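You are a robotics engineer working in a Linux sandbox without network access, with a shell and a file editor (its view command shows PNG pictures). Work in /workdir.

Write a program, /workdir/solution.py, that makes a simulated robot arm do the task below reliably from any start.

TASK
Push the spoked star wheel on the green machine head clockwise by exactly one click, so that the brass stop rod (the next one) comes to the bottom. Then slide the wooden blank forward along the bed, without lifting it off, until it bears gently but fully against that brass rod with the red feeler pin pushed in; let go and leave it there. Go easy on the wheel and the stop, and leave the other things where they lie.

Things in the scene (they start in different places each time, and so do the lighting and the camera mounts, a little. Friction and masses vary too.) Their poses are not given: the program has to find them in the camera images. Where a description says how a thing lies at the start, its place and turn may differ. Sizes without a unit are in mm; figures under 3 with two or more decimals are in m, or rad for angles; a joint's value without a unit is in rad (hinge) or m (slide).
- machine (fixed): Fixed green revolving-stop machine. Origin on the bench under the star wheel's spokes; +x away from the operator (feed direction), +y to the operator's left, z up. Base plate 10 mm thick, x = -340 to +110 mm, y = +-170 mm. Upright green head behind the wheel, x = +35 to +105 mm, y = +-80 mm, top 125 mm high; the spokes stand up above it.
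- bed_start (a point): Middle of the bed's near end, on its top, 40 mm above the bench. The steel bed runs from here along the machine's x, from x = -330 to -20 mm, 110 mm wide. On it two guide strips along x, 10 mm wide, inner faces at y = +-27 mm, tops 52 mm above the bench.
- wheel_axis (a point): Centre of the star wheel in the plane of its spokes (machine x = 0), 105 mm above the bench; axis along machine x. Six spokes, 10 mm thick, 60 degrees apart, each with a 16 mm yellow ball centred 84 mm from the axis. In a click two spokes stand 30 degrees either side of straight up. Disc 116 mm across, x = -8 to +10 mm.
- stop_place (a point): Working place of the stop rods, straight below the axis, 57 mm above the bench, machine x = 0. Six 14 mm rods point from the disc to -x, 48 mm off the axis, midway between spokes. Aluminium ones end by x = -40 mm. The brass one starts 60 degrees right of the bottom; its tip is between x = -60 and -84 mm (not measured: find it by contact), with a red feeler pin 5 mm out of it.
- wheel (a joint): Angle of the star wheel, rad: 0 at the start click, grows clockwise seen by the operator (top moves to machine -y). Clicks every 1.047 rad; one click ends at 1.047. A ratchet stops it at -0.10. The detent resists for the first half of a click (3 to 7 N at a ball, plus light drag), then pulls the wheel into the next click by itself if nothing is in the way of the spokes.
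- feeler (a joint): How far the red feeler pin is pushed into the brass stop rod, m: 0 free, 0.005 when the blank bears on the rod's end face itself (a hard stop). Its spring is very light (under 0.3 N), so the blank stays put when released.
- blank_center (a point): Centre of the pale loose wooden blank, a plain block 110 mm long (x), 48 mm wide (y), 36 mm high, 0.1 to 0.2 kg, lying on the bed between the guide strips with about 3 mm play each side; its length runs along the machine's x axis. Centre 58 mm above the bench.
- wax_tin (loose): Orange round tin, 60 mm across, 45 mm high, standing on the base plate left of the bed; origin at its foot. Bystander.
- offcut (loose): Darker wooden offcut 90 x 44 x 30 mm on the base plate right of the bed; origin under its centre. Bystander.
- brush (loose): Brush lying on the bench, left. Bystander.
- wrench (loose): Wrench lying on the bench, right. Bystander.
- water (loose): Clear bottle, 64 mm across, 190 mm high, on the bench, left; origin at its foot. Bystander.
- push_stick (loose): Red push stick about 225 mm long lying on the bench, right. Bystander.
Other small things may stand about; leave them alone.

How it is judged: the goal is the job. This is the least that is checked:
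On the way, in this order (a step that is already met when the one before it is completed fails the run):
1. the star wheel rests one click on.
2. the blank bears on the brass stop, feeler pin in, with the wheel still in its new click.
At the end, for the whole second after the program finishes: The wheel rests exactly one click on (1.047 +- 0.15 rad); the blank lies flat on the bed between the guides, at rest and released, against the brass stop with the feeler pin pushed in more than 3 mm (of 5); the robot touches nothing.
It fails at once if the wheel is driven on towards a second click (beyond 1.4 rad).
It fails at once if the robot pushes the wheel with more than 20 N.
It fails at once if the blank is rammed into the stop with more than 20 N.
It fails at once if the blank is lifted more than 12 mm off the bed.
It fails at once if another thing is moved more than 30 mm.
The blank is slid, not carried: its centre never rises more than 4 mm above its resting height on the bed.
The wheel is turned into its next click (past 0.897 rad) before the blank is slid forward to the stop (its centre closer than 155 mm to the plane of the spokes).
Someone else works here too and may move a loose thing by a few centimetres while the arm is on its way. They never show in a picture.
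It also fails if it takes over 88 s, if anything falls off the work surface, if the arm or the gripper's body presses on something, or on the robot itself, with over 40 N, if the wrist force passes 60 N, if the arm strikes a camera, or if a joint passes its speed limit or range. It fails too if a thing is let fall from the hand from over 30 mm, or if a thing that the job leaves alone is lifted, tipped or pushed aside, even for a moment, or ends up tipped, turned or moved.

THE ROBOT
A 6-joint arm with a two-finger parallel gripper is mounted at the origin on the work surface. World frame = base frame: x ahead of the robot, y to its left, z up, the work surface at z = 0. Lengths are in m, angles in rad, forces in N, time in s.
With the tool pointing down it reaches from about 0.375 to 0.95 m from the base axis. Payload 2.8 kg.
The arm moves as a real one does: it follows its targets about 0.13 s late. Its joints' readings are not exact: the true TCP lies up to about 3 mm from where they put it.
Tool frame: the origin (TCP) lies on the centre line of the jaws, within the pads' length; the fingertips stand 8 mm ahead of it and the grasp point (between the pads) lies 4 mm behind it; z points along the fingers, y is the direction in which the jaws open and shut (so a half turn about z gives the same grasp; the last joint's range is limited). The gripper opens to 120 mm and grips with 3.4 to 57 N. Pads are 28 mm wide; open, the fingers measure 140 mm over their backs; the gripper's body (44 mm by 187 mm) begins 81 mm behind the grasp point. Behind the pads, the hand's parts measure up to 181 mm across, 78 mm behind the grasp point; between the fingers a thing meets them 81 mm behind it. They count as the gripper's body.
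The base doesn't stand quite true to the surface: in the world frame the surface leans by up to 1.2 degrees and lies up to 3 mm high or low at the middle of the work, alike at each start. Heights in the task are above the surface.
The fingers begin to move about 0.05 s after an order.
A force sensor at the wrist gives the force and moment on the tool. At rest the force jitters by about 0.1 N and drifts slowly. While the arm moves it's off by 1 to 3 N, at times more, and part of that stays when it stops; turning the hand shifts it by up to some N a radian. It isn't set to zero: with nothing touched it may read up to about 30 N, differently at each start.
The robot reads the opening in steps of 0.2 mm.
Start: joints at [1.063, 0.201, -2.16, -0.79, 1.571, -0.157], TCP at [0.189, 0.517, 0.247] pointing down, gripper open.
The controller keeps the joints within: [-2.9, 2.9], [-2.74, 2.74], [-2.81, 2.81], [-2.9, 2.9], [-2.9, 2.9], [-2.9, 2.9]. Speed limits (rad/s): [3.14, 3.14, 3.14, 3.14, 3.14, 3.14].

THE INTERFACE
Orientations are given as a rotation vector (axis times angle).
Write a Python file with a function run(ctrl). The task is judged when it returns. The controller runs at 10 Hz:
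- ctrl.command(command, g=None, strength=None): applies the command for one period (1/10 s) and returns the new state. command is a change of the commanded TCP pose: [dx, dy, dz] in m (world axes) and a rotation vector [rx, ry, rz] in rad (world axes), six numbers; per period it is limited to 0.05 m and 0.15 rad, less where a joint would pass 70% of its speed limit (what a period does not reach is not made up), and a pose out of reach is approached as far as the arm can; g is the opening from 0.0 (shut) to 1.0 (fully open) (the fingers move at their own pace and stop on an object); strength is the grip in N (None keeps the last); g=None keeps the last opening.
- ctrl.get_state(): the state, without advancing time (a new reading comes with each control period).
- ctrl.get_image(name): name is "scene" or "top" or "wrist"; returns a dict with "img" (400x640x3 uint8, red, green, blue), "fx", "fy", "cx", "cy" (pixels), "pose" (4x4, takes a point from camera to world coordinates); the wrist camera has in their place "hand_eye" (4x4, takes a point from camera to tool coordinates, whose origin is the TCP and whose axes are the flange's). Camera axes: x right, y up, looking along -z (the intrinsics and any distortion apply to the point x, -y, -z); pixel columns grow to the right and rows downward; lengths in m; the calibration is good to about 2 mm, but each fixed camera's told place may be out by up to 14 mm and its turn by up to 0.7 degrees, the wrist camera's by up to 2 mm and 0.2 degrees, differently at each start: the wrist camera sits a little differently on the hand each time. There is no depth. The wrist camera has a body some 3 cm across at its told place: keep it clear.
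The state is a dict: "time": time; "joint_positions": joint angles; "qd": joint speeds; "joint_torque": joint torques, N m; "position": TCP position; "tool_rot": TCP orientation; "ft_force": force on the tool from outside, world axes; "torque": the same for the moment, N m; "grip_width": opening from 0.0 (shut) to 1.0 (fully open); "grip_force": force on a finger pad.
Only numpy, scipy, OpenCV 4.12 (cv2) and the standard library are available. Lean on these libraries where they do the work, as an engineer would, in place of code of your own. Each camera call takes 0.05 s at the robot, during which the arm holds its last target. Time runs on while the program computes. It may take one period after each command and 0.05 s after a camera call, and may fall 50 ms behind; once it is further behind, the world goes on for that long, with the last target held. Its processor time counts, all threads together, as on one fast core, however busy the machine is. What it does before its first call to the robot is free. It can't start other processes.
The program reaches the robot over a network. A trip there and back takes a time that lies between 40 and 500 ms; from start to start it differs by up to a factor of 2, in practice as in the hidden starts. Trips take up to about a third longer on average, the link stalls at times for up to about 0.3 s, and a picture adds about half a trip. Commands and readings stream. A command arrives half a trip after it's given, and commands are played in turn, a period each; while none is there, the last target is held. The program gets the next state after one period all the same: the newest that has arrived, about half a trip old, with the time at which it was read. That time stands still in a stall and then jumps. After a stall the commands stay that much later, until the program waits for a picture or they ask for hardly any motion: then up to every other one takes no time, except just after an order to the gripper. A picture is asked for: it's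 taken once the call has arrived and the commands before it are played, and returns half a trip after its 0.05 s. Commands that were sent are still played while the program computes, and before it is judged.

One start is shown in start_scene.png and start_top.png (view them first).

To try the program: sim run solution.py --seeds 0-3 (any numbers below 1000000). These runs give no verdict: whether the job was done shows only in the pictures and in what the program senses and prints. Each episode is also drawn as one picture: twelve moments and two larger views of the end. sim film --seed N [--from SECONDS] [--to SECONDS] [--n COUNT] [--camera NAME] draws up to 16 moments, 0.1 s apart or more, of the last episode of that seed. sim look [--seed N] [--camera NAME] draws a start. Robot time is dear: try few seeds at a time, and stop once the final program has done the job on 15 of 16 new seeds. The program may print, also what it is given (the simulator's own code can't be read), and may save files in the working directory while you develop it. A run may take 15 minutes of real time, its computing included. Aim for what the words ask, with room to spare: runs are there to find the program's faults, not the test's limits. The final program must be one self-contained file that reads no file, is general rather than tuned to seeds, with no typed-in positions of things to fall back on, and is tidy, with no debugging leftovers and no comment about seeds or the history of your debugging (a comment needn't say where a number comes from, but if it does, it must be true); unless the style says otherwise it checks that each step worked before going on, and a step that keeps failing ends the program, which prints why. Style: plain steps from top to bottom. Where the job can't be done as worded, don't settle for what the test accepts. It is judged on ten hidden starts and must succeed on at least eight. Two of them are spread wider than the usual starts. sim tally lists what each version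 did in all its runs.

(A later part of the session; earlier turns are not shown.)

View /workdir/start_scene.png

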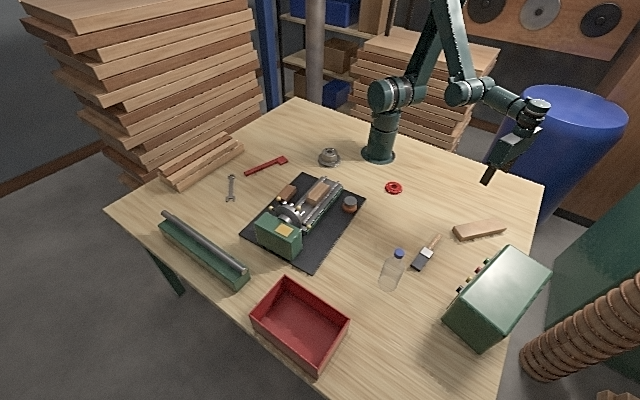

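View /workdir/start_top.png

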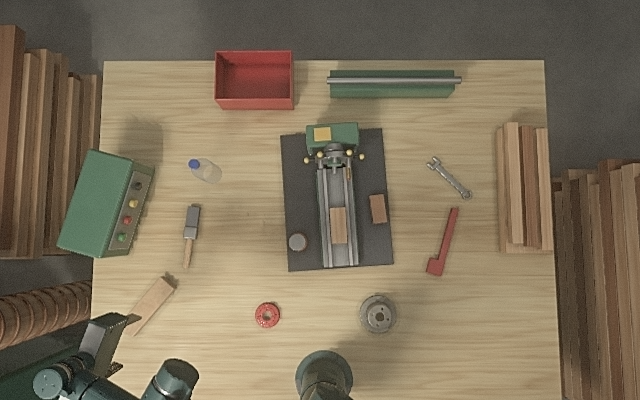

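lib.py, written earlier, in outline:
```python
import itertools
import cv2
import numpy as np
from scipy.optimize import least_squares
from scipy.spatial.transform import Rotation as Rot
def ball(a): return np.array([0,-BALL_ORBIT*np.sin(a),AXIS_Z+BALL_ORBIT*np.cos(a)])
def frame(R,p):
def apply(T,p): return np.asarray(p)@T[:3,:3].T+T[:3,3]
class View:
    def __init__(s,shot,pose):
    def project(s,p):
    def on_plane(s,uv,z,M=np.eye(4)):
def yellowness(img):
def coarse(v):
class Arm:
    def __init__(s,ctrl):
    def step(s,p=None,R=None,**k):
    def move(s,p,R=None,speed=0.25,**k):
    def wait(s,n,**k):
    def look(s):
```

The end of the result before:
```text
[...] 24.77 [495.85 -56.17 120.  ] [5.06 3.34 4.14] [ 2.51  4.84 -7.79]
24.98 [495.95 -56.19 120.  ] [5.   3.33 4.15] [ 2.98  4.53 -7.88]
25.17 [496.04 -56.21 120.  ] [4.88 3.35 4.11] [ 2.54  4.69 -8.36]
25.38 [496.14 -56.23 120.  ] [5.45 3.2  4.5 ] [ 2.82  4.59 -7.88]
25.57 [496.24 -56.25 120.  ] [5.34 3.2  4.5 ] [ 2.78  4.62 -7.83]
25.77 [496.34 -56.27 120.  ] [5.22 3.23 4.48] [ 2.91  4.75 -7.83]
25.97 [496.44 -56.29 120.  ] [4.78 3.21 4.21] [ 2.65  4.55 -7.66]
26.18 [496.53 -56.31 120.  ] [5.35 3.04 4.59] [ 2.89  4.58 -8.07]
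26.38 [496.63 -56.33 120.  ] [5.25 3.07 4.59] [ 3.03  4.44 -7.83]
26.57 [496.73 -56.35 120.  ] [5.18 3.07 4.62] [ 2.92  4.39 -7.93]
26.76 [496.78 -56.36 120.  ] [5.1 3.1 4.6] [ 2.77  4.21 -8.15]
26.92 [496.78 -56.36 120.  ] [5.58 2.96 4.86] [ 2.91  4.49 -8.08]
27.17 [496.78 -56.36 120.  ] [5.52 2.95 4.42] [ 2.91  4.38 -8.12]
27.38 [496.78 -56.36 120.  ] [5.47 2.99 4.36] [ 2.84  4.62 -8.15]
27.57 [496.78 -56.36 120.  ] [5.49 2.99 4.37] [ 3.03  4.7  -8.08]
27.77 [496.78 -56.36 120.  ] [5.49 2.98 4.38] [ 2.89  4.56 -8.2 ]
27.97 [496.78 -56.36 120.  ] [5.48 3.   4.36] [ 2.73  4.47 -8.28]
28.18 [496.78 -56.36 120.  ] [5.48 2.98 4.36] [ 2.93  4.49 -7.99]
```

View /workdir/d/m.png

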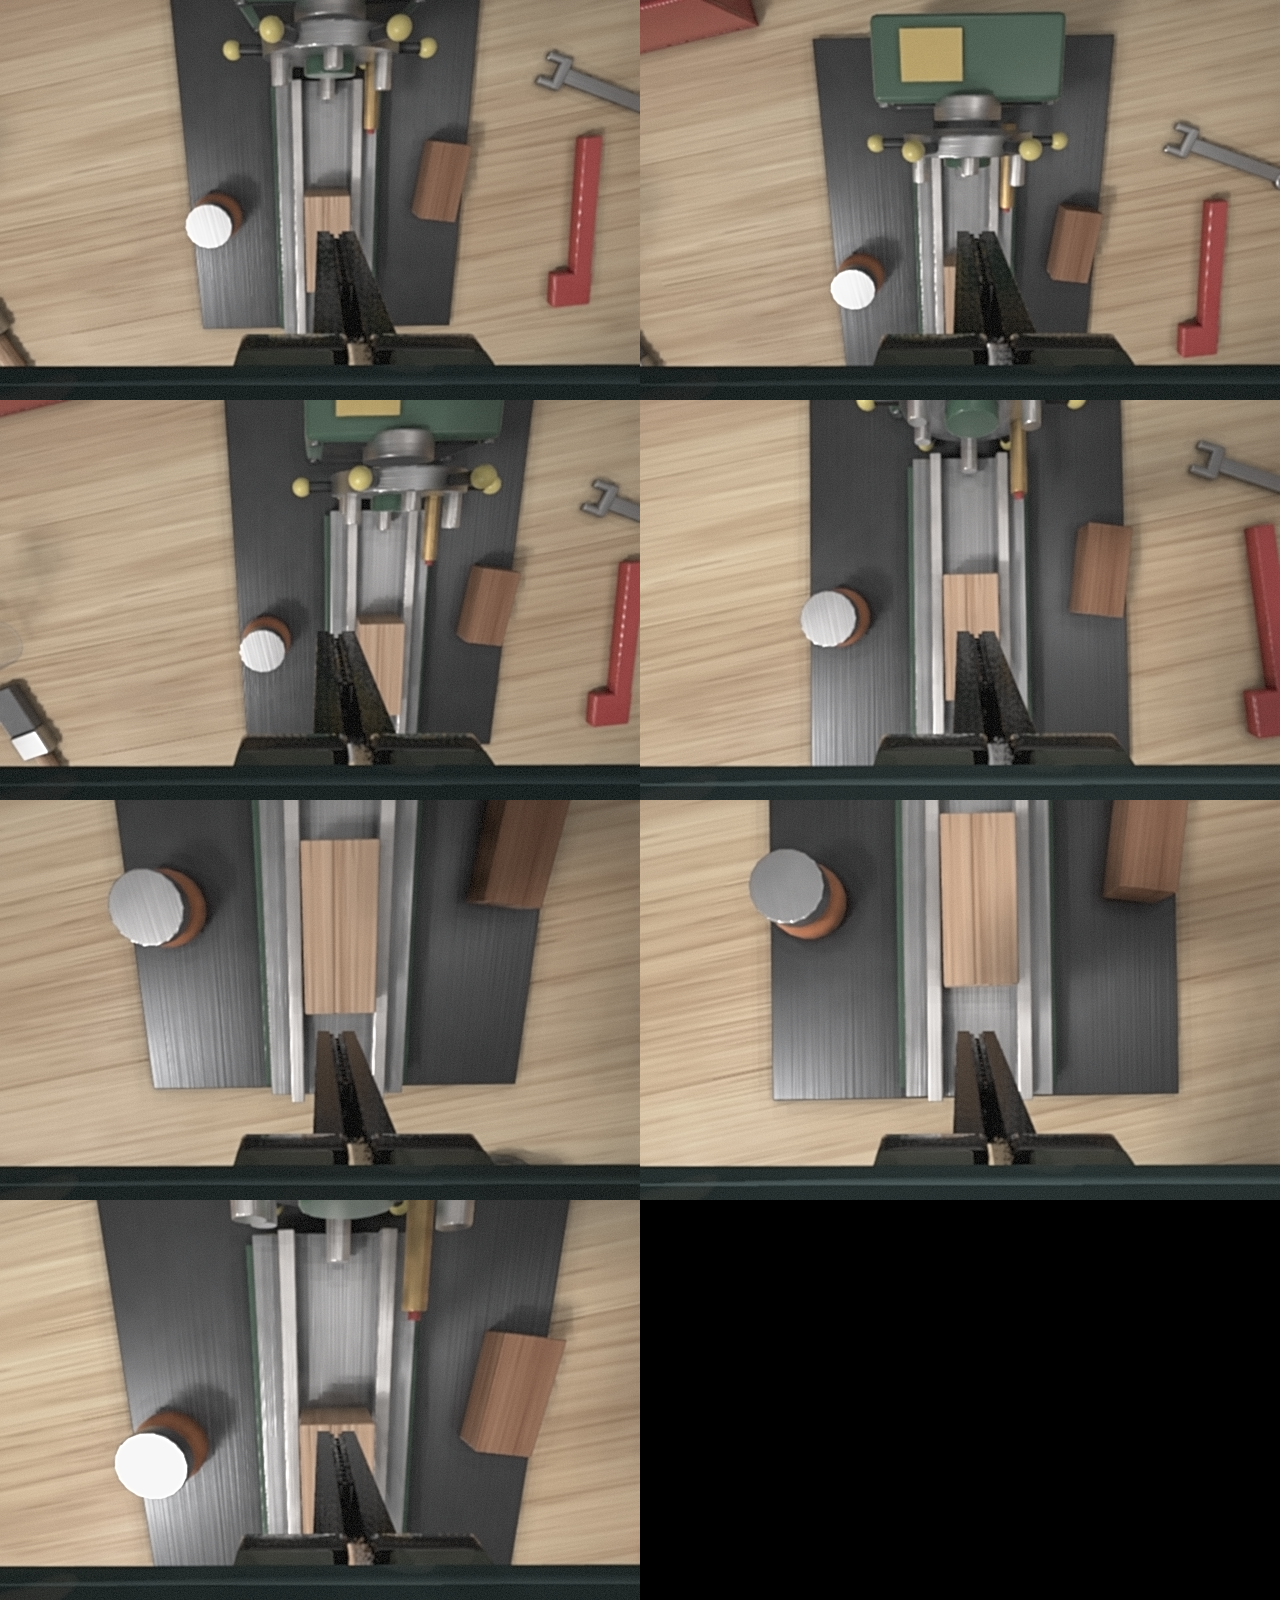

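```bash
cd /workdir; cat > t2.py <<'E'
from lib import *
import pickle,glob
o=pickle.load(open(sorted(glob.glob('d/ex1_*'))[-1],'rb'))
V=[]
for d in o['V']:
    v=View.__new__(View);v.__dict__=d;V.append(v)
M=o['M']
for v in V[:2]:
    y=yellowness(v.img);im=v.img.astype(float)
    m=(y/(im.max(2)+10)>0.2).astype(np.uint8)
    m=cv2.morphologyEx(m,cv2.MORPH_OPEN,np.ones((5,5)))
    n,l,st,c=cv2.connectedComponentsWithStats(m)
    pr=v.project(apply(M,BALLS));ix=[np.argmin(np.linalg.norm(c-p,axis=1)) for p in pr];uv=c[ix];print(uv,st[ix,4])
    for free in (0,1):
        def mk(x): return frame(Rot.from_euler('ZX',[x[3],x[4]*free]).as_matrix(),x[:3])
        r=least_squares(lambda x:(v.project(apply(mk(x),BALLS))-uv).ravel(),[.7,-.1,0,-.2,0]);print(r.x.round(4),r.fun.round(2))
    M2=mk(r.x*[1,1,1,1,0])
out=[]
def rect(v,z):
    xs=np.arange(-340,20,.5)/1e3;ys=np.arange(-70,70,.5)/1e3
    X,Y=np.meshgrid(xs,ys,indexing='ij');uv=v.project(apply(M2,np.dstack([X,Y,X*0+z]))).astype(np.float32)
    return cv2.remap(v.img,uv,None,cv2.INTER_LINEAR)[::-1,::-1]
R=np.hstack([rect(V[i],0.076) for i in (0,2,3,4,5,6)])
f=R.astype(float);w=np.clip((f[...,0]-f[...,2])/(f[...,0]+f[...,2]+10)*600,0,255).astype(np.uint8)
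cv2.imwrite('d/m.png',np.vstack([R[...,::-1],np.dstack([w]*3)]))
v=V[6];print(v.img[105:125:1,414]); print(V[0].img[20:40,271])
E
python3 t2.py
```

View /workdir/d/m.png

```text
[[231.28078818  49.54187192]
 [270.57657658  28.23648649]
 [398.47257384  26.        ]
 [427.13761468  47.01834862]] [203 444 474 218]
[ 0.7108 -0.1019 -0.003  -0.1956  0.    ] [ 0.01 -1.23 -0.34  0.84  0.43  1.23 -0.13 -1.5 ]
[ 7.108e-01 -1.020e-01 -3.000e-03 -1.957e-01 -5.000e-04] [ 0.05 -1.24 -0.37  0.84  0.4   1.24 -0.1  -1.5 ]
[[235.36538462 142.39102564]
 [272.67697595 149.96907216]
 [389.92789969 148.40752351]
 [418.54545455 139.86060606]] [156 291 319 165]
[ 0.7114 -0.1012 -0.0039 -0.1958  0.    ] [ 0.27 -0.96 -0.2   0.75  0.17  0.71 -0.23 -0.93]
[ 7.114e-01 -1.012e-01 -3.900e-03 -1.958e-01  4.000e-04] [ 0.25 -0.96 -0.18  0.75  0.19  0.71 -0.26 -0.93]
[[156 131  91]
 [158 132  93]
 [155 128  90]
 [158 130  94]
 [160 129  97]
 [147 110  84]
 [130  86  68]
 [121  71  59]
 [123  68  62]
 [129  70  67]
 [126  66  64]
 [133  73  72]
 [127  70  68]
 [125  74  72]
 [126  85  83]
 [130 100  98]
 [128 110 108]
 [127 119 117]
 [112 110 107]
 [109 110 107]]
[[151 140  91]
 [161 150  98]
 [168 156 103]
 [174 162 107]
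 [176 163 108]
 [181 168 112]
 [178 165 107]
 [189 175 117]
 [189 175 116]
 [193 179 120]
 [189 175 116]
 [195 181 121]
 [191 177 117]
 [189 175 114]
 [194 179 117]
 [192 178 115]
 [194 179 116]
 [196 181 118]
 [191 176 114]
 [195 180 122]]
```

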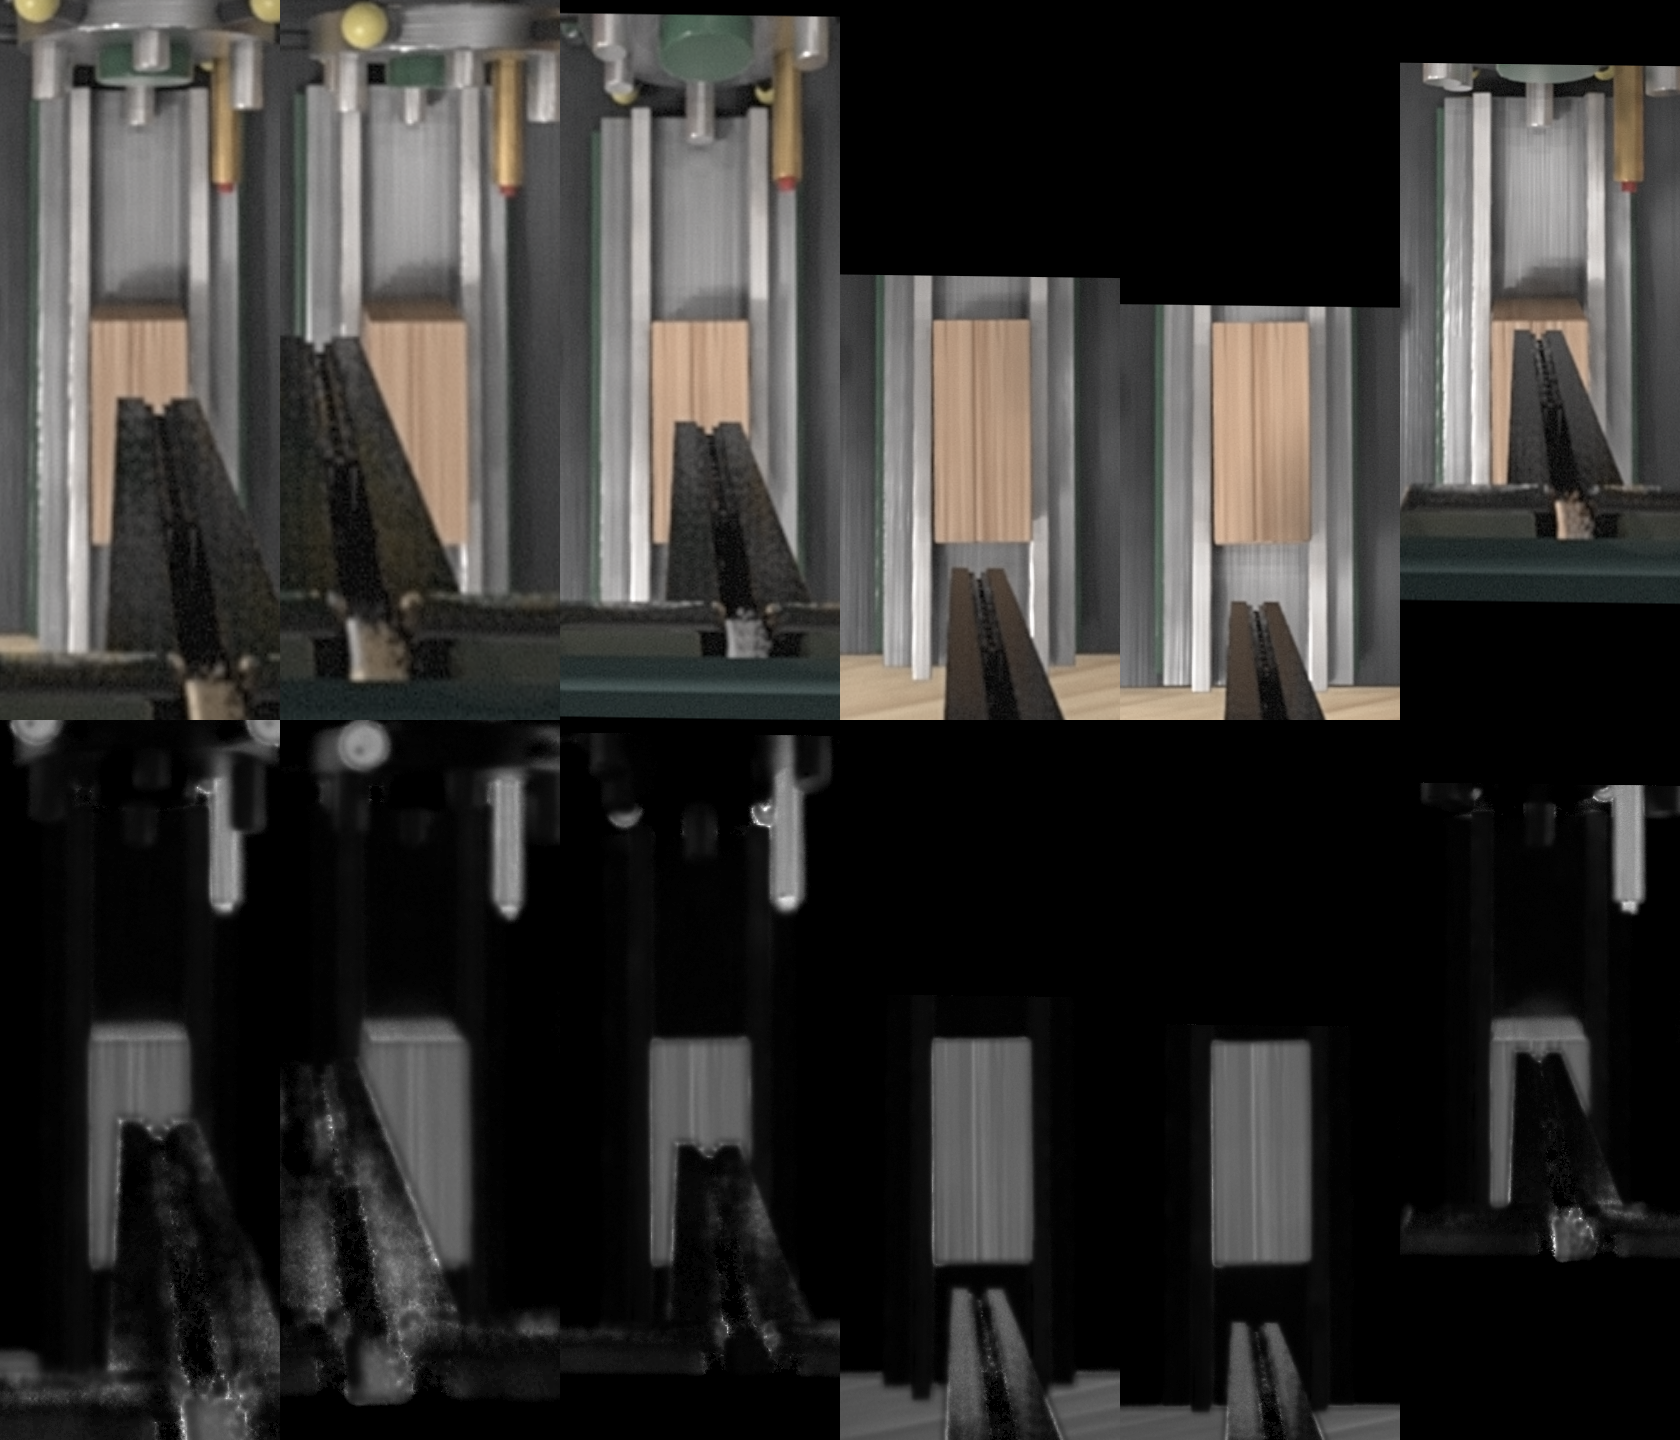

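```bash
cd /workdir; cat > solution.py <<'E'
"""Turn the star wheel one click, then slide the blank against the brass stop.

Both pushes are made with the shut fingers, pointing down. Lengths are in m, and places
are in the machine's frame unless they are called world.
"""
import itertools

import cv2
import numpy as np
from scipy import ndimage
from scipy.optimize import least_squares
from scipy.spatial.transform import Rotation

# The machine and the blank
AXIS_Z = 0.105
CLICK = np.pi / 3
BALL_ORBIT, BALL_RADIUS = 0.084, 0.008
ROD_ORBIT = 0.048
PIN_LENGTH = 0.005
BED_Z, BED_START = 0.040, -0.330
BLANK_LENGTH, BLANK_TOP = 0.110, 0.076

# The shut fingers, measured from the TCP
FINGER_BACK, FINGER_EDGE, FINGER_TIP = 0.010, 0.014, 0.008

# The motions
PERIOD = 0.1
SURVEY = np.array([-0.115, 0.0, 0.265])  # TCP place that shows the wheel and the whole bed
OVER_WHEEL_Z = 0.225
OVER_BLANK_Z = BLANK_TOP + FINGER_TIP + 0.018
PUSH_Z = BED_Z + FINGER_TIP + 0.014
CREEP_SPEED = 0.001
CREEP_ZONE = 0.007                       # searched on each side of the expected contact

# Changes of the wrist force, N
BUMP_FORCE, WHEEL_FORCE, SEATED_FORCE = 6.0, 15.0, 3.0

TRIES = 3
PIXEL = 0.0005                           # of the rectified pictures


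class StepFailed(Exception):
    pass


# ---------------------------------------------------------------- geometry

def frame(rotation, origin):
    matrix = np.eye(4)
    matrix[:3, :3], matrix[:3, 3] = rotation.as_matrix(), origin
    return matrix


def transform(matrix, points):
    return np.asarray(points) @ matrix[:3, :3].T + matrix[:3, 3]


def on_wheel(radius, angle):
    """The point in the plane of the spokes at an angle clockwise from straight up."""
    return np.array([0.0, -radius * np.sin(angle), AXIS_Z + radius * np.cos(angle)])


UPPER_BALLS = np.array([on_wheel(BALL_ORBIT, k * CLICK) for k in (-1.5, -0.5, 0.5, 1.5)])
NEXT_ROD = on_wheel(ROD_ORBIT, np.pi - CLICK)
BOTTOM_ROD = on_wheel(ROD_ORBIT, np.pi)


class View:
    """A picture and the world pose of the camera that took it."""

    def __init__(self, shot, pose):
        self.rgb = shot["img"].astype(np.float32)
        self.pose = pose
        self.focal = np.array([shot["fx"], shot["fy"]])
        self.centre = np.array([shot["cx"], shot["cy"]])

    def project(self, world_points):
        p = transform(np.linalg.inv(self.pose), world_points)
        return self.centre + self.focal * p[..., :2] * [1, -1] / -p[..., 2:]

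    def at_height(self, pixel, world_z):
        """The world point at a given height that shows at a pixel."""
        ray = self.pose[:3, :3] @ np.append((pixel - self.centre) / self.focal * [1, -1], -1)
        return self.pose[:3, 3] + ray * (world_z - self.pose[2, 3]) / ray[2]

    def rectify(self, machine, xs, ys, z):
        """Red, green and blue on the grid xs by ys of a level plane of the machine."""
        grid = np.stack(np.meshgrid(xs, ys, [z], indexing="ij"), axis=-1)[:, :, 0]
        pixels = self.project(transform(machine, grid)).astype(np.float32)
        return cv2.split(cv2.remap(self.rgb, pixels, None, cv2.INTER_LINEAR))


# ---------------------------------------------------------------- vision

def yellowness(view):
    red, green, blue = cv2.split(view.rgb)
    return np.minimum(red, green) - blue - 0.5 * abs(red - green)


def spot_machine(view):
    """Rough world pose of the machine, from the pattern of the four upper balls, or None."""
    radius = view.focal[0] * BALL_RADIUS / (view.pose[2, 3] - AXIS_Z)
    yellow = yellowness(view)
    blobs = (cv2.GaussianBlur(yellow, (0, 0), 0.55 * radius)
             - cv2.GaussianBlur(yellow, (0, 0), 1.45 * radius))
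    nearby = cv2.dilate(blobs, np.ones((2 * int(radius / 2) + 1,) * 2))
    rows, cols = np.nonzero((blobs == cv2.dilate(blobs, np.ones((7, 7)))) & (blobs > 4))
    peaks = np.c_[cols, rows][np.argsort(-blobs[rows, cols])[:30]]

    best, best_score = None, 4.0
    for left, right in itertools.permutations([view.at_height(p, AXIS_Z) for p in peaks], 2):
        across = left - right
        if across[1] < 0.1 or abs(np.linalg.norm(across) - 2 * BALL_ORBIT) > 0.012:
            continue
        yaw = Rotation.from_euler("z", np.arctan2(-across[0], across[1]))
        machine = frame(yaw, (left + right) / 2 - [0, 0, AXIS_Z])
        pixels = view.project(transform(machine, UPPER_BALLS)).astype(np.float32)
        score = cv2.remap(nearby, pixels[None], None, cv2.INTER_LINEAR).min()
        if score > best_score:
            best, best_score = machine, score
    return best


def measure_machine(view):
    """World pose of the machine, fitted to the balls in a wrist picture, or None."""
    rough = spot_machine(view)
    if rough is None:
        return None
    purity = yellowness(view) / (view.rgb.max(axis=2) + 10)
    centres = []
    for col, row in view.project(transform(rough, UPPER_BALLS)).astype(int):
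        level = np.median(purity[max(row - 4, 0):row + 5, max(col - 4, 0):col + 5])
        mask = ndimage.binary_fill_holes(purity > 0.55 * level)
        mask = cv2.morphologyEx(mask.astype(np.uint8), cv2.MORPH_OPEN,
                                cv2.getStructuringElement(cv2.MORPH_ELLIPSE, (9, 9)))
        _, labels, _, centroids = cv2.connectedComponentsWithStats(mask)
        centres.append(centroids[labels[row, col]])

    def pose(change):
        return rough @ frame(Rotation.from_rotvec(change[3:]), change[:3])

    def misfit(change):
        return (view.project(transform(pose(change), UPPER_BALLS)) - centres).ravel()

    fit = least_squares(misfit, np.zeros(6))
    if abs(fit.fun).max() > 1.5 or np.linalg.norm(fit.x[3:5]) > 0.07:
        return None
    return pose(fit.x)


def red_pin(view, machine, rod):
    """Area and middle x of the red that shows where a rod's feeler pin can be."""
    xs = np.arange(-0.097, -0.052, PIXEL)
    ys = rod[1] + np.arange(-0.008, 0.008, PIXEL)
    red, green, blue = view.rectify(machine, xs, ys, rod[2])
    rows, _ = np.nonzero((red - 2 * green + blue) / (red + 10) > 0.22)
    return len(rows) * PIXEL ** 2, np.median(xs[rows]) if len(rows) else None


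def brass_tip(view, machine, rod):
    """The x of the brass rod's end face if it stands at this rod's place, else None."""
    area, x = red_pin(view, machine, rod)
    return x + PIN_LENGTH / 2 if area > 10e-6 else None


def blank_ends(view, machine, z):
    """Rear and front x of the foremost wood between the guides, in the plane z, or None."""
    xs = np.arange(BED_START, -0.045, PIXEL)
    beside_rod = np.arange(0.012, 0.018, PIXEL)
    red, _, blue = view.rectify(machine, xs, np.r_[-beside_rod, beside_rod], z)
    warmth = np.median((red - blue) / (red + blue + 10), axis=1)
    labels, _ = ndimage.label(warmth > 0.11)
    runs = [xs[run] for run, in ndimage.find_objects(labels) if np.ptp(xs[run]) > 0.03]
    return (runs[-1][0], runs[-1][-1]) if runs else None


# ---------------------------------------------------------------- motion

class Arm:
    """Moves the TCP in the machine's frame, fingers down and wrist camera ahead."""

    def __init__(self, ctrl, machine):
        self.ctrl, self.machine = ctrl, machine
        self.state = ctrl.get_state()
        self.rest()

    def place(self):
        """Where the TCP is being sent."""
        return transform(np.linalg.inv(self.machine), self.target)

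    def force(self):
        """Change of the wrist force since the last rest."""
        return (self.state["ft_force"] - self.zero) @ self.machine[:3, :3]

    def step(self, target, turn=(0, 0, 0), opening=None):
        self.state = self.ctrl.command(np.r_[target - self.target, turn], g=opening)
        self.target = target

    def hold(self, periods):
        """Stand still and return the mean wrist force."""
        forces = []
        for _ in range(periods):
            self.state = self.ctrl.command(np.zeros(6))
            forces.append(self.state["ft_force"])
        return np.mean(forces, axis=0)

    def rest(self):
        """Settle in free air, take a wrist picture, and zero the target and the force."""
        self.hold(3)
        shot = self.ctrl.get_image("wrist")  # returns once all commands have been played
        self.zero = self.hold(3)
        self.target = self.state["position"]
        self.rotation = Rotation.from_rotvec(self.state["tool_rot"])
        return View(shot, frame(self.rotation, self.target) @ shot["hand_eye"])

    def travel(self, place, opening=None, speed=0.25):
        """A smooth straight move through free air."""
        start, goal = self.target, transform(self.machine, place)
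        down = Rotation.from_matrix(self.machine[:3, :3]) * Rotation.from_euler("x", np.pi)
        turn = (down * self.rotation.inv()).as_rotvec()
        seconds = 1.5 * max(np.linalg.norm(goal - start) / speed, np.linalg.norm(turn), 0.3)
        u = np.linspace(0, 1, int(seconds / PERIOD) + 2)
        done = u * u * (3 - 2 * u)
        for share, increase in zip(done[1:], np.diff(done)):
            self.step(start + share * (goal - start), increase * turn, opening)
        self.rotation = down

    def feel(self, places, speed, limit):
        """Move steadily through places; stop and return True if the force passes the limit."""
        path = np.vstack([self.target, transform(self.machine, places)])
        along = np.r_[0, np.cumsum(np.linalg.norm(np.diff(path, axis=0), axis=1))]
        steps = int(np.ceil(along[-1] / (speed * PERIOD)))
        for distance in np.linspace(0, along[-1], steps + 1)[1:]:
            self.step(np.array([np.interp(distance, along, axis) for axis in path.T]))
            if np.linalg.norm(self.force()) > limit:
                return True
        return False

    def lower(self, place):
        """Go down to a place; stop and return False if something is in the way."""
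        if self.feel([place], 0.02, BUMP_FORCE):
            return False
        self.hold(7)
        return np.linalg.norm(self.force()) < BUMP_FORCE

    def rise(self, z):
        self.travel([*self.place()[:2], z], speed=0.15)


# ---------------------------------------------------------------- the steps

def find_machine(ctrl):
    for _ in range(TRIES):
        shot = ctrl.get_image("top")
        machine = spot_machine(View(shot, shot["pose"]))
        if machine is not None:
            return machine
    raise StepFailed("the star wheel does not show in the top camera")


def survey(arm):
    """Look down on the machine; return the picture and the machine's pose in it."""
    for shift in (0.0, 0.02, -0.02):
        arm.travel(SURVEY + [shift, 0, 0], opening=1.0)
        view = arm.rest()
        machine = measure_machine(view)
        if machine is not None:
            return view, machine
    raise StepFailed("the wrist camera does not show the wheel standing in a click")


def push_spoke(arm):
    """Push the upper left ball over the top of the wheel, from where the detent takes it."""
    def behind_ball(angle):
        # The finger climbs a little faster than the ball, so that friction helps the turn.
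        climb = 0.010 * min(angle, 0.0)
        return on_wheel(BALL_ORBIT, angle) + [0, BALL_RADIUS + FINGER_BACK, climb - 0.001]

    arc = [behind_ball(angle) for angle in np.linspace(-CLICK / 2, CLICK / 4, 16)]
    start = arc[0] + [0, 0.008, 0]
    arm.travel([*start[:2], OVER_WHEEL_Z], opening=0.0)
    arm.hold(5)
    arm.rest()
    if not arm.lower(start):
        print("bumped on the way down beside the spoke")
    elif arm.feel(arc, 0.015, WHEEL_FORCE):
        print("the wheel resists too much")
        arm.feel([arm.place() + [0, 0.012, 0]], 0.04, np.inf)
    arm.rise(OVER_WHEEL_Z)


def turn_wheel(arm, view):
    """Bring the brass rod to the bottom; return the x of its tip."""
    for _ in range(TRIES):
        if brass_tip(view, arm.machine, NEXT_ROD) is None:
            raise StepFailed("the brass rod is neither at the bottom nor one click before it")
        push_spoke(arm)
        view, _ = survey(arm)
        tip = brass_tip(view, arm.machine, BOTTOM_ROD)
        if tip is not None:
            return tip, view
    raise StepFailed("the wheel does not go into its next click")


def get_behind_blank(arm, view):
    """Lower the shut fingers between the guides, just behind the blank."""
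    for _ in range(TRIES):
        ends = blank_ends(view, arm.machine, BED_Z)  # the foot of its front face
        if ends is not None:
            rear = ends[1] - BLANK_LENGTH
            x = rear - FINGER_EDGE - 0.016
            arm.travel([x, 0, OVER_BLANK_Z + 0.02], opening=0.0)
            arm.rest()
            arm.travel([x, 0, OVER_BLANK_Z])
            # A last look from close by, as the blank may have been moved meanwhile.
            ends = blank_ends(arm.rest(), arm.machine, BLANK_TOP)
            if ends is not None and abs(ends[0] - rear) < 0.008 and arm.lower([x, 0, PUSH_Z]):
                return
            print("the blank is not where it was seen; looking again")
            arm.rise(OVER_BLANK_Z + 0.02)
        view, _ = survey(arm)
    raise StepFailed("could not get the fingers behind the blank")


def slide_blank(arm, tip):
    """Slide the blank up to the stop and creep on until it bears; return whether it did."""
    contact = tip - BLANK_LENGTH - FINGER_EDGE
    if arm.feel([[contact - CREEP_ZONE, 0, PUSH_Z]], 0.02, BUMP_FORCE):
        print("the blank met something short of the stop")
        return False
    arm.hold(7)
    arm.zero = arm.hold(4)
    return arm.feel([[contact + CREEP_ZONE, 0, PUSH_Z]], CREEP_SPEED, SEATED_FORCE)


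def blank_is_seated(arm, tip):
    """Look straight down on the stop: the blank has to be at it and the pin out of sight."""
    arm.travel([tip - 0.070, 0, OVER_BLANK_Z + 0.02])
    view = arm.rest()
    area, _ = red_pin(view, arm.machine, BOTTOM_ROD)
    ends = blank_ends(view, arm.machine, BLANK_TOP)
    gap = tip - ends[1] if ends else np.inf
    print(f"blank {gap * 1e3:.1f} mm from the brass tip, {area * 1e6:.0f} mm2 of the pin in sight")
    return abs(gap) < 0.004 and area < 5e-6


def seat_blank(arm, view, tip):
    for _ in range(TRIES):
        get_behind_blank(arm, view)
        felt = slide_blank(arm, tip)
        arm.feel([arm.place() - [0.010, 0, 0]], 0.02, np.inf)
        arm.rise(OVER_BLANK_Z + 0.02)
        if blank_is_seated(arm, tip) and felt:
            return
        view, _ = survey(arm)
    raise StepFailed("the blank does not come to bear on the brass stop")


def run(ctrl):
    try:
        # 1. Find the machine from above, then measure it from close by.
        arm = Arm(ctrl, find_machine(ctrl))
        arm.rise(SURVEY[2] + 0.03)
        _, arm.machine = survey(arm)
        view, arm.machine = survey(arm)

        # 2. Turn the wheel one click.
        tip, view = turn_wheel(arm, view)
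        print(f"brass rod at the bottom, its tip at x = {tip * 1e3:.1f} mm")

        # 3. Slide the blank against the rod and leave it.
        seat_blank(arm, view, tip)
        print("done: the blank bears on the brass stop")
    except StepFailed as reason:
        print(f"stopped: {reason}")
E
cat > rec.py <<'E'

_run=run
class Rec:
    def __init__(s,c): s.c=c;s.log=[];s.im=[]
    def get_state(s): return s.c.get_state()
    def command(s,*a,**k):
        st=s.c.command(*a,**k);s.log.append((np.array(a[0]),st));return st
    def get_image(s,n): return s.c.get_image(n)
_V=[];_M=[]
_rest=Arm.rest
def rest(self):
    v=_rest(self);_V.append(dict(v.__dict__,rgb=v.rgb.astype(np.uint8),t=self.state['time'],M=self.machine));return v
Arm.rest=rest
_mm=measure_machine
def measure_machine(v):
    m=_mm(v);_M.append(m)
    print('M',None if m is None else (m[:3,3].round(4),Rotation.from_matrix(m[:3,:3]).as_euler('xyz',degrees=True).round(2)));return m
def run(ctrl):
    import pickle,time
    r=Rec(ctrl)
    try:_run(r)
    finally: pickle.dump(dict(log=r.log,V=_V),open('d/run_%.2f.pkl'%time.time(),'wb'))
E
cat > an.py <<'E'
import pickle,glob,sys,cv2,numpy as np
import matplotlib; matplotlib.use('Agg'); import matplotlib.pyplot as plt
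E
python3 an.py; python3 - <<'E'
import pickle,glob,numpy as np,solution as S
from scipy.spatial.transform import Rotation as R
o=pickle.load(open(sorted(glob.glob('d/ex1_*'))[-1],'rb'))
V=[S.View(dict(img=d['img'],fx=d['f'][0],fy=d['f'][1],cx=d['c'][0],cy=d['c'][1]),d['pose']) for d in o['V']+[o['top']]]
print(S.spot_machine(V[-1]))
for v in V[:3]:
    m=S.measure_machine(v);print(None if m is None else (m[:3,3],R.from_matrix(m[:3,:3]).as_euler('xyz',degrees=True)))
M=S.measure_machine(V[0])
for v in V[:-1]: print(S.red_pin(v,M,S.NEXT_ROD),S.red_pin(v,M,S.BOTTOM_ROD),S.blank_ends(v,M,.04),S.blank_ends(v,M,.076))
E
```

```text
[[ 9.78127462e-01  2.08006412e-01  0.00000000e+00  7.16367140e-01]
 [-2.08006412e-01  9.78127462e-01 -0.00000000e+00 -1.03060217e-01]
 [-0.00000000e+00  0.00000000e+00  1.00000000e+00 -1.38777878e-17]
 [ 0.00000000e+00  0.00000000e+00  0.00000000e+00  1.00000000e+00]]
(array([ 0.70701197, -0.10095389, -0.00304477]), array([  0.01285253,   1.32066725, -11.31633202]))
(array([ 0.70738625, -0.09982679, -0.00292077]), array([  0.0789694 ,   1.47559459, -11.25033103]))
None
(2.175e-05, np.float64(-0.07149999999999998)) (0.0, None) (np.float64(-0.1939999999999999), np.float64(-0.13749999999999984)) (np.float64(-0.18099999999999988), np.float64(-0.12999999999999984))
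(8.5e-06, np.float64(-0.07199999999999998)) (0.0, None) (np.float64(-0.23749999999999993), np.float64(-0.1899999999999999)) (np.float64(-0.2099999999999999), np.float64(-0.17349999999999988))
(2.7499999999999998e-05, np.float64(-0.07249999999999998)) (0.0, None) (np.float64(-0.2039999999999999), np.float64(-0.13799999999999985)) (np.float64(-0.2029999999999999), np.float64(-0.12799999999999984))
(4.5249999999999995e-05, np.float64(-0.07199999999999998)) (0.0, None) (np.float64(-0.1939999999999999), np.float64(-0.13549999999999984)) (np.float64(-0.1894999999999999), np.float64(-0.13849999999999985))
(0.0, None) (0.0, None) (np.float64(-0.25649999999999995), np.float64(-0.13149999999999984)) (np.float64(-0.24599999999999994), np.float64(-0.13849999999999985))
(0.0, None) (0.0, None) (np.float64(-0.24749999999999994), np.float64(-0.12199999999999983)) (np.float64(-0.24899999999999994), np.float64(-0.14149999999999985))
(2.9749999999999998e-05, np.float64(-0.07099999999999998)) (0.0, None) None (np.float64(-0.15849999999999986), np.float64(-0.12649999999999983))
Traceback (most recent call last):
  File "/workdir/an.py", line 2, in <module>
    import matplotlib; matplotlib.use('Agg'); import matplotlib.pyplot as plt
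    ^^^^^^^^^^^^^^^^^
ModuleNotFoundError: No module named 'matplotlib'
```

```bash
cd /workdir; python3 - <<'E'
import pickle,glob,numpy as np,solution as S,cv2
o=pickle.load(open(sorted(glob.glob('d/ex1_*'))[-1],'rb'))
V=[S.View(dict(img=d['img'],fx=d['f'][0],fy=d['f'][1],cx=d['c'][0],cy=d['c'][1]),d['pose']) for d in o['V']+[o['top']]]
rows=[]
for v in V[:2]:
    M=S.measure_machine(v);T=[];U=[]
    pur=S.yellowness(v)/(v.rgb.max(2)+10)
    for p in S.transform(M,S.UPPER_BALLS):
        c=v.project(p);x,y=c.astype(int)-18
        r=v.focal[0]*.008/-S.transform(np.linalg.inv(v.pose),p)[2]
        for L,im in ((T,v.rgb[...,::-1].astype(np.uint8)),(U,np.dstack([np.clip(pur*600,0,255).astype(np.uint8)]*3))):
            t=cv2.resize(im[y:y+36,x:x+36],None,fx=10,fy=10,interpolation=cv2.INTER_NEAREST)
            cv2.circle(t,tuple(((c-[x,y]+.5)*10).astype(int).tolist()),int(r*10),(0,0,255));L.append(t)
    rows+=[np.hstack(T),np.hstack(U)]
cv2.imwrite('d/m.png',np.vstack(rows))
E
```

View /workdir/d/m.png

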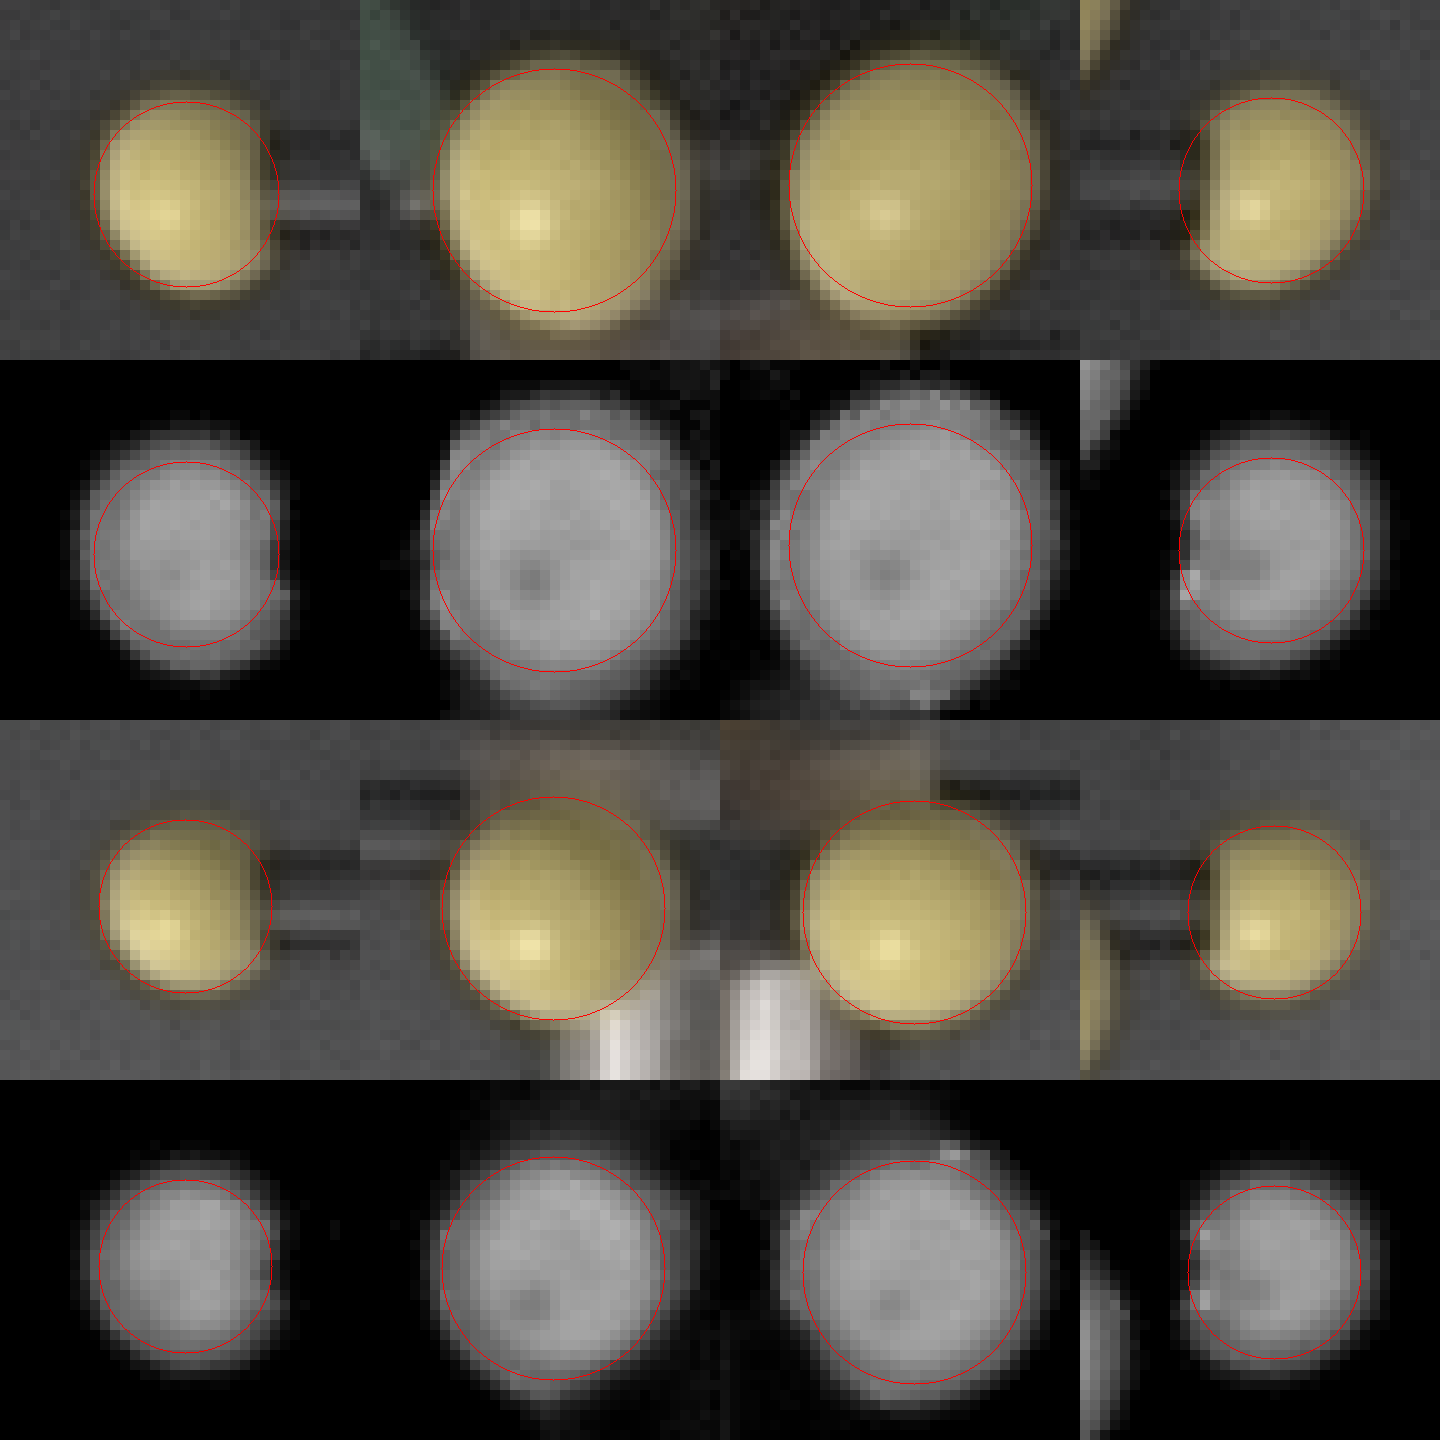

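```bash
cd /workdir; python3 - <<'E'
s=open('solution.py').read()
def rep(a,b):
    global s
    assert s.count(a)==1,a
    s=s.replace(a,b)
def between(a,b,new):
    global s
    i=s.index(a);j=s.index(b,i);s=s[:i]+new+s[j:]
rep("BED_Z, BED_START","PLATE_HALF_WIDTH, PLATE_Z = 0.170, 0.010\nBED_Z, BED_START")
between("SURVEY = ","OVER_WHEEL_Z","""WHEEL_VIEW = np.array([-0.110, 0.0, 0.265])  # TCP places for wrist pictures
BED_VIEW = np.array([-0.190, 0.0, 0.265])
""")
between("UPPER_BALLS = ","NEXT_ROD",'''def upper_balls(turn=0.0):
    return np.array([on_wheel(BALL_ORBIT, k * CLICK + turn) for k in (-1.5, -0.5, 0.5, 1.5)])


''')
between("    def at_height","    def rectify",'''    def at_height(self, pixels, z, base=np.eye(4)):
        """The points at height z in the frame `base` that show at these pixels."""
        pose = np.linalg.inv(base) @ self.pose
        flat = (pixels - self.centre) / self.focal * [1, -1]
        rays = np.c_[flat, -np.ones(len(flat))] @ pose[:3, :3].T
        return pose[:3, 3] + rays * (z - pose[2, 3]) / rays[:, 2:]

''')
rep("[view.at_height(p, AXIS_Z) for p in peaks]","view.at_height(peaks, AXIS_Z)")
rep("machine, UPPER_BALLS)).astype(np.float32)","machine, upper_balls())).astype(np.float32)")
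between("def measure_machine","def red_pin",'''def ball_pixels(view, machine):
    """Centres of the yellow patches where the upper balls are expected."""
    purity = yellowness(view) / (view.rgb.max(axis=2) + 60)
    centres = []
    for col, row in view.project(transform(machine, upper_balls())).astype(int):
        level = np.median(purity[max(row - 4, 0):row + 5, max(col - 4, 0):col + 5])
        mask = ndimage.binary_fill_holes(purity > 0.6 * level)
        mask = cv2.morphologyEx(mask.astype(np.uint8), cv2.MORPH_OPEN,
                                cv2.getStructuringElement(cv2.MORPH_ELLIPSE, (9, 9)))
        _, labels, _, centroids = cv2.connectedComponentsWithStats(mask)
        centres.append(centroids[labels[row, col]])
    return np.array(centres)


def plate_edge_pixels(view, machine):
    """Pixels along the plate's two long edges, where grey gives way to the bench's wood."""
    xs = np.arange(-0.31, 0.05, 0.02)
    points = []
    for side in (1, -1):
        ys = side * (PLATE_HALF_WIDTH + np.arange(-0.015, 0.015, PIXEL))
        red, _, blue = view.rectify(machine, xs, ys, PLATE_Z)
        rise = ndimage.gaussian_filter1d(red - blue, 4, axis=1, order=1)
        points += [(x, ys[k], PLATE_Z) for x, k in zip(xs, rise.argmax(axis=1))]
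    return view.project(transform(machine, points))


def measure_machine(view):
    """World pose of the machine in a wrist picture; None unless the wheel is in a click."""
    rough = spot_machine(view)
    if rough is None:
        return None
    balls, edges = ball_pixels(view, rough), plate_edge_pixels(view, rough)

    def pose(guess):
        return rough @ frame(Rotation.from_rotvec(guess[3:6]), guess[:3])

    def misfit(guess):
        """In pixels for the balls and in mm, about the same, for the edges."""
        on_balls = view.project(transform(pose(guess), upper_balls(guess[6]))) - balls
        on_edges = abs(view.at_height(edges, PLATE_Z, pose(guess))[:, 1]) - PLATE_HALF_WIDTH
        return np.r_[on_balls.ravel(), on_edges * 1e3]

    fit = least_squares(misfit, np.zeros(7), loss="soft_l1", f_scale=0.5)
    on_balls, on_edges = np.split(abs(fit.fun), [balls.size])
    good = on_balls.max() < 3 and np.median(on_edges) < 1 and abs(fit.x[6]) < 0.1
    return pose(fit.x) if good else None


''')
rep('''def travel(self, place, opening=None, speed=0.25)''','''def travel(self, place, speed=0.25)''')
rep("increase * turn, opening)","increase * turn)")
rep("turn=(0, 0, 0), opening=None","turn=(0, 0, 0)")
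rep("g=opening","g=0.0")
rep("arm.travel(SURVEY + [shift, 0, 0], opening=1.0)","arm.travel(WHEEL_VIEW + [shift, 0, 0])")
rep("(0.0, 0.02, -0.02)","(0.0, 0.015, -0.010)")
rep("OVER_WHEEL_Z], opening=0.0)\n    arm.hold(5)","OVER_WHEEL_Z])")
rep("return tip, view","return tip")
rep("tip, view = turn_wheel","tip = turn_wheel")
rep("seat_blank(arm, view, tip)\n        print","seat_blank(arm, tip)\n        print")
rep("def seat_blank(arm, view, tip)","def seat_blank(arm, tip)")
rep("        get_behind_blank(arm, view)","        get_behind_blank(arm)")
rep("            return\n        view, _ = survey(arm)\n    raise StepFailed(\"the blank does","            return\n    raise StepFailed(\"the blank does")
rep("SURVEY[2]","WHEEL_VIEW[2]")
rep("# ---------------------------------------------------------------- motion",'''def blank_front(view, machine):
    """The x of the blank's front face, or None."""
    ends = blank_ends(view, machine, BLANK_TOP)
    camera = transform(np.linalg.inv(machine), view.pose[:3, 3])
    if ends is not None and ends[1] < camera[0]:  # the face shows, so its foot is foremost
        ends = blank_ends(view, machine, BED_Z)
    return None if ends is None else ends[1]


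# ---------------------------------------------------------------- motion''')
between("def get_behind_blank","def slide_blank",'''def get_behind_blank(arm):
    """Lower the fingers between the guides, just behind the blank."""
    for _ in range(TRIES):
        arm.travel(BED_VIEW)
        front = blank_front(arm.rest(), arm.machine)
        if front is None:
            continue
        rear = front - BLANK_LENGTH
        x = rear - FINGER_EDGE - 0.016
        arm.travel([x, 0, OVER_BLANK_Z + 0.02])
        arm.rest()
        arm.travel([x, 0, OVER_BLANK_Z])
        # A last look from close by, as the blank may have been moved meanwhile.
        ends = blank_ends(arm.rest(), arm.machine, BLANK_TOP)
        if ends is not None and abs(ends[0] - rear) < 0.008 and arm.lower([x, 0, PUSH_Z]):
            return
        print("the blank is not where it was seen; looking again")
        arm.rise(OVER_BLANK_Z + 0.02)
    raise StepFailed("could not get the fingers behind the blank")


''')
rep('''    ends = blank_ends(view, arm.machine, BLANK_TOP)
    gap = tip - ends[1] if ends else np.inf''','''    front = blank_front(view, arm.machine)
    gap = np.inf if front is None else tip - front''')
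open('solution.py','w').write(s)
E
python3 - <<'E'
import pickle,glob,numpy as np,solution as S
from scipy.spatial.transform import Rotation as R
o=pickle.load(open(sorted(glob.glob('d/ex1_*'))[-1],'rb'))
V=[S.View(dict(img=d['img'],fx=d['f'][0],fy=d['f'][1],cx=d['c'][0],cy=d['c'][1]),d['pose']) for d in o['V']+[o['top']]]
ls=S.least_squares
def l2(*a,**k):
    r=ls(*a,**k);print(r.x.round(4),r.fun.round(1),r.nfev);return r
S.least_squares=l2
import time
for v in V[:2]:
    t=time.time();m=S.measure_machine(v);print(time.time()-t,None if m is None else (m[:3,3],R.from_matrix(m[:3,:3]).as_euler('xyz',degrees=True)))
M=S.measure_machine(V[0])
for v in V[:-1]: print(S.red_pin(v,M,S.NEXT_ROD),S.blank_front(v,M),S.blank_ends(v,M,.076))
E
```

```text
[-0.0008 -0.001  -0.0066 -0.0008  0.0203  0.0013 -0.0071] [ 2.1 -0.3  0.6  0.1 -0.8  0.1 -0.8 -0.2 -0.4 -0.3 -0.2 -0.1  0.1  3.2
  8.4  0.5  0.1 -0.3 -0.2 -0.  -0.4 -0.3 -0.2 -0.  -0.4  0.2 -0.8 -0.6
 -0.4 -0.2 -0.   0.2  0.4  2.1  7.4 11.6 12.4 -0.1 -0.9 -0.1 -0.4 -0.2
 -0.5 -0.3] 12
0.19855403900146484 (array([ 0.70787663, -0.10172835, -0.00657873]), array([ -0.0435599 ,   1.1648697 , -11.35055547]))
[-0.0024 -0.0007 -0.0068  0.0005  0.022  -0.0016 -0.0044] [  1.6  -0.    0.5   0.   -0.7  -0.   -0.9  -0.1  -0.3  -0.1  -0.4   0.3
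  -0.1   8.2   7.4 -11.    0.2  -0.1   0.1  -0.2   0.   -0.3  -0.1   0.1
  -0.2  -0.5  -6.6   8.6  -0.8  -0.1  -0.5  -0.8   1.4   2.5   8.8  12.
  13.2  -0.3  -0.7  -0.5  -0.4  -0.2  -0.   -0.4] 13
0.16964125633239746 (array([ 0.70733441, -0.10047107, -0.00681971]), array([  0.0255883 ,   1.25785506, -11.16512208]))
[-0.0008 -0.001  -0.0066 -0.0008  0.0203  0.0013 -0.0071] [ 2.1 -0.3  0.6  0.1 -0.8  0.1 -0.8 -0.2 -0.4 -0.3 -0.2 -0.1  0.1  3.2
  8.4  0.5  0.1 -0.3 -0.2 -0.  -0.4 -0.3 -0.2 -0.  -0.4  0.2 -0.8 -0.6
 -0.4 -0.2 -0.   0.2  0.4  2.1  7.4 11.6 12.4 -0.1 -0.9 -0.1 -0.4 -0.2
 -0.5 -0.3] 12
(2.225e-05, np.float64(-0.07249999999999998)) -0.13949999999999985 (np.float64(-0.18299999999999988), np.float64(-0.13199999999999984))
(9.25e-06, np.float64(-0.07349999999999998)) -0.1934999999999999 (np.float64(-0.2134999999999999), np.float64(-0.17649999999999988))
(2.675e-05, np.float64(-0.07349999999999998)) -0.13999999999999985 (np.float64(-0.2049999999999999), np.float64(-0.12949999999999984))
(4.65e-05, np.float64(-0.07199999999999998)) -0.13899999999999985 (np.float64(-0.1909999999999999), np.float64(-0.13899999999999985))
(0.0, None) -0.13849999999999985 (np.float64(-0.24799999999999994), np.float64(-0.13849999999999985))
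(0.0, None) -0.13999999999999985 (np.float64(-0.24949999999999994), np.float64(-0.13999999999999985))
(3.1e-05, np.float64(-0.07174999999999998)) None None
```

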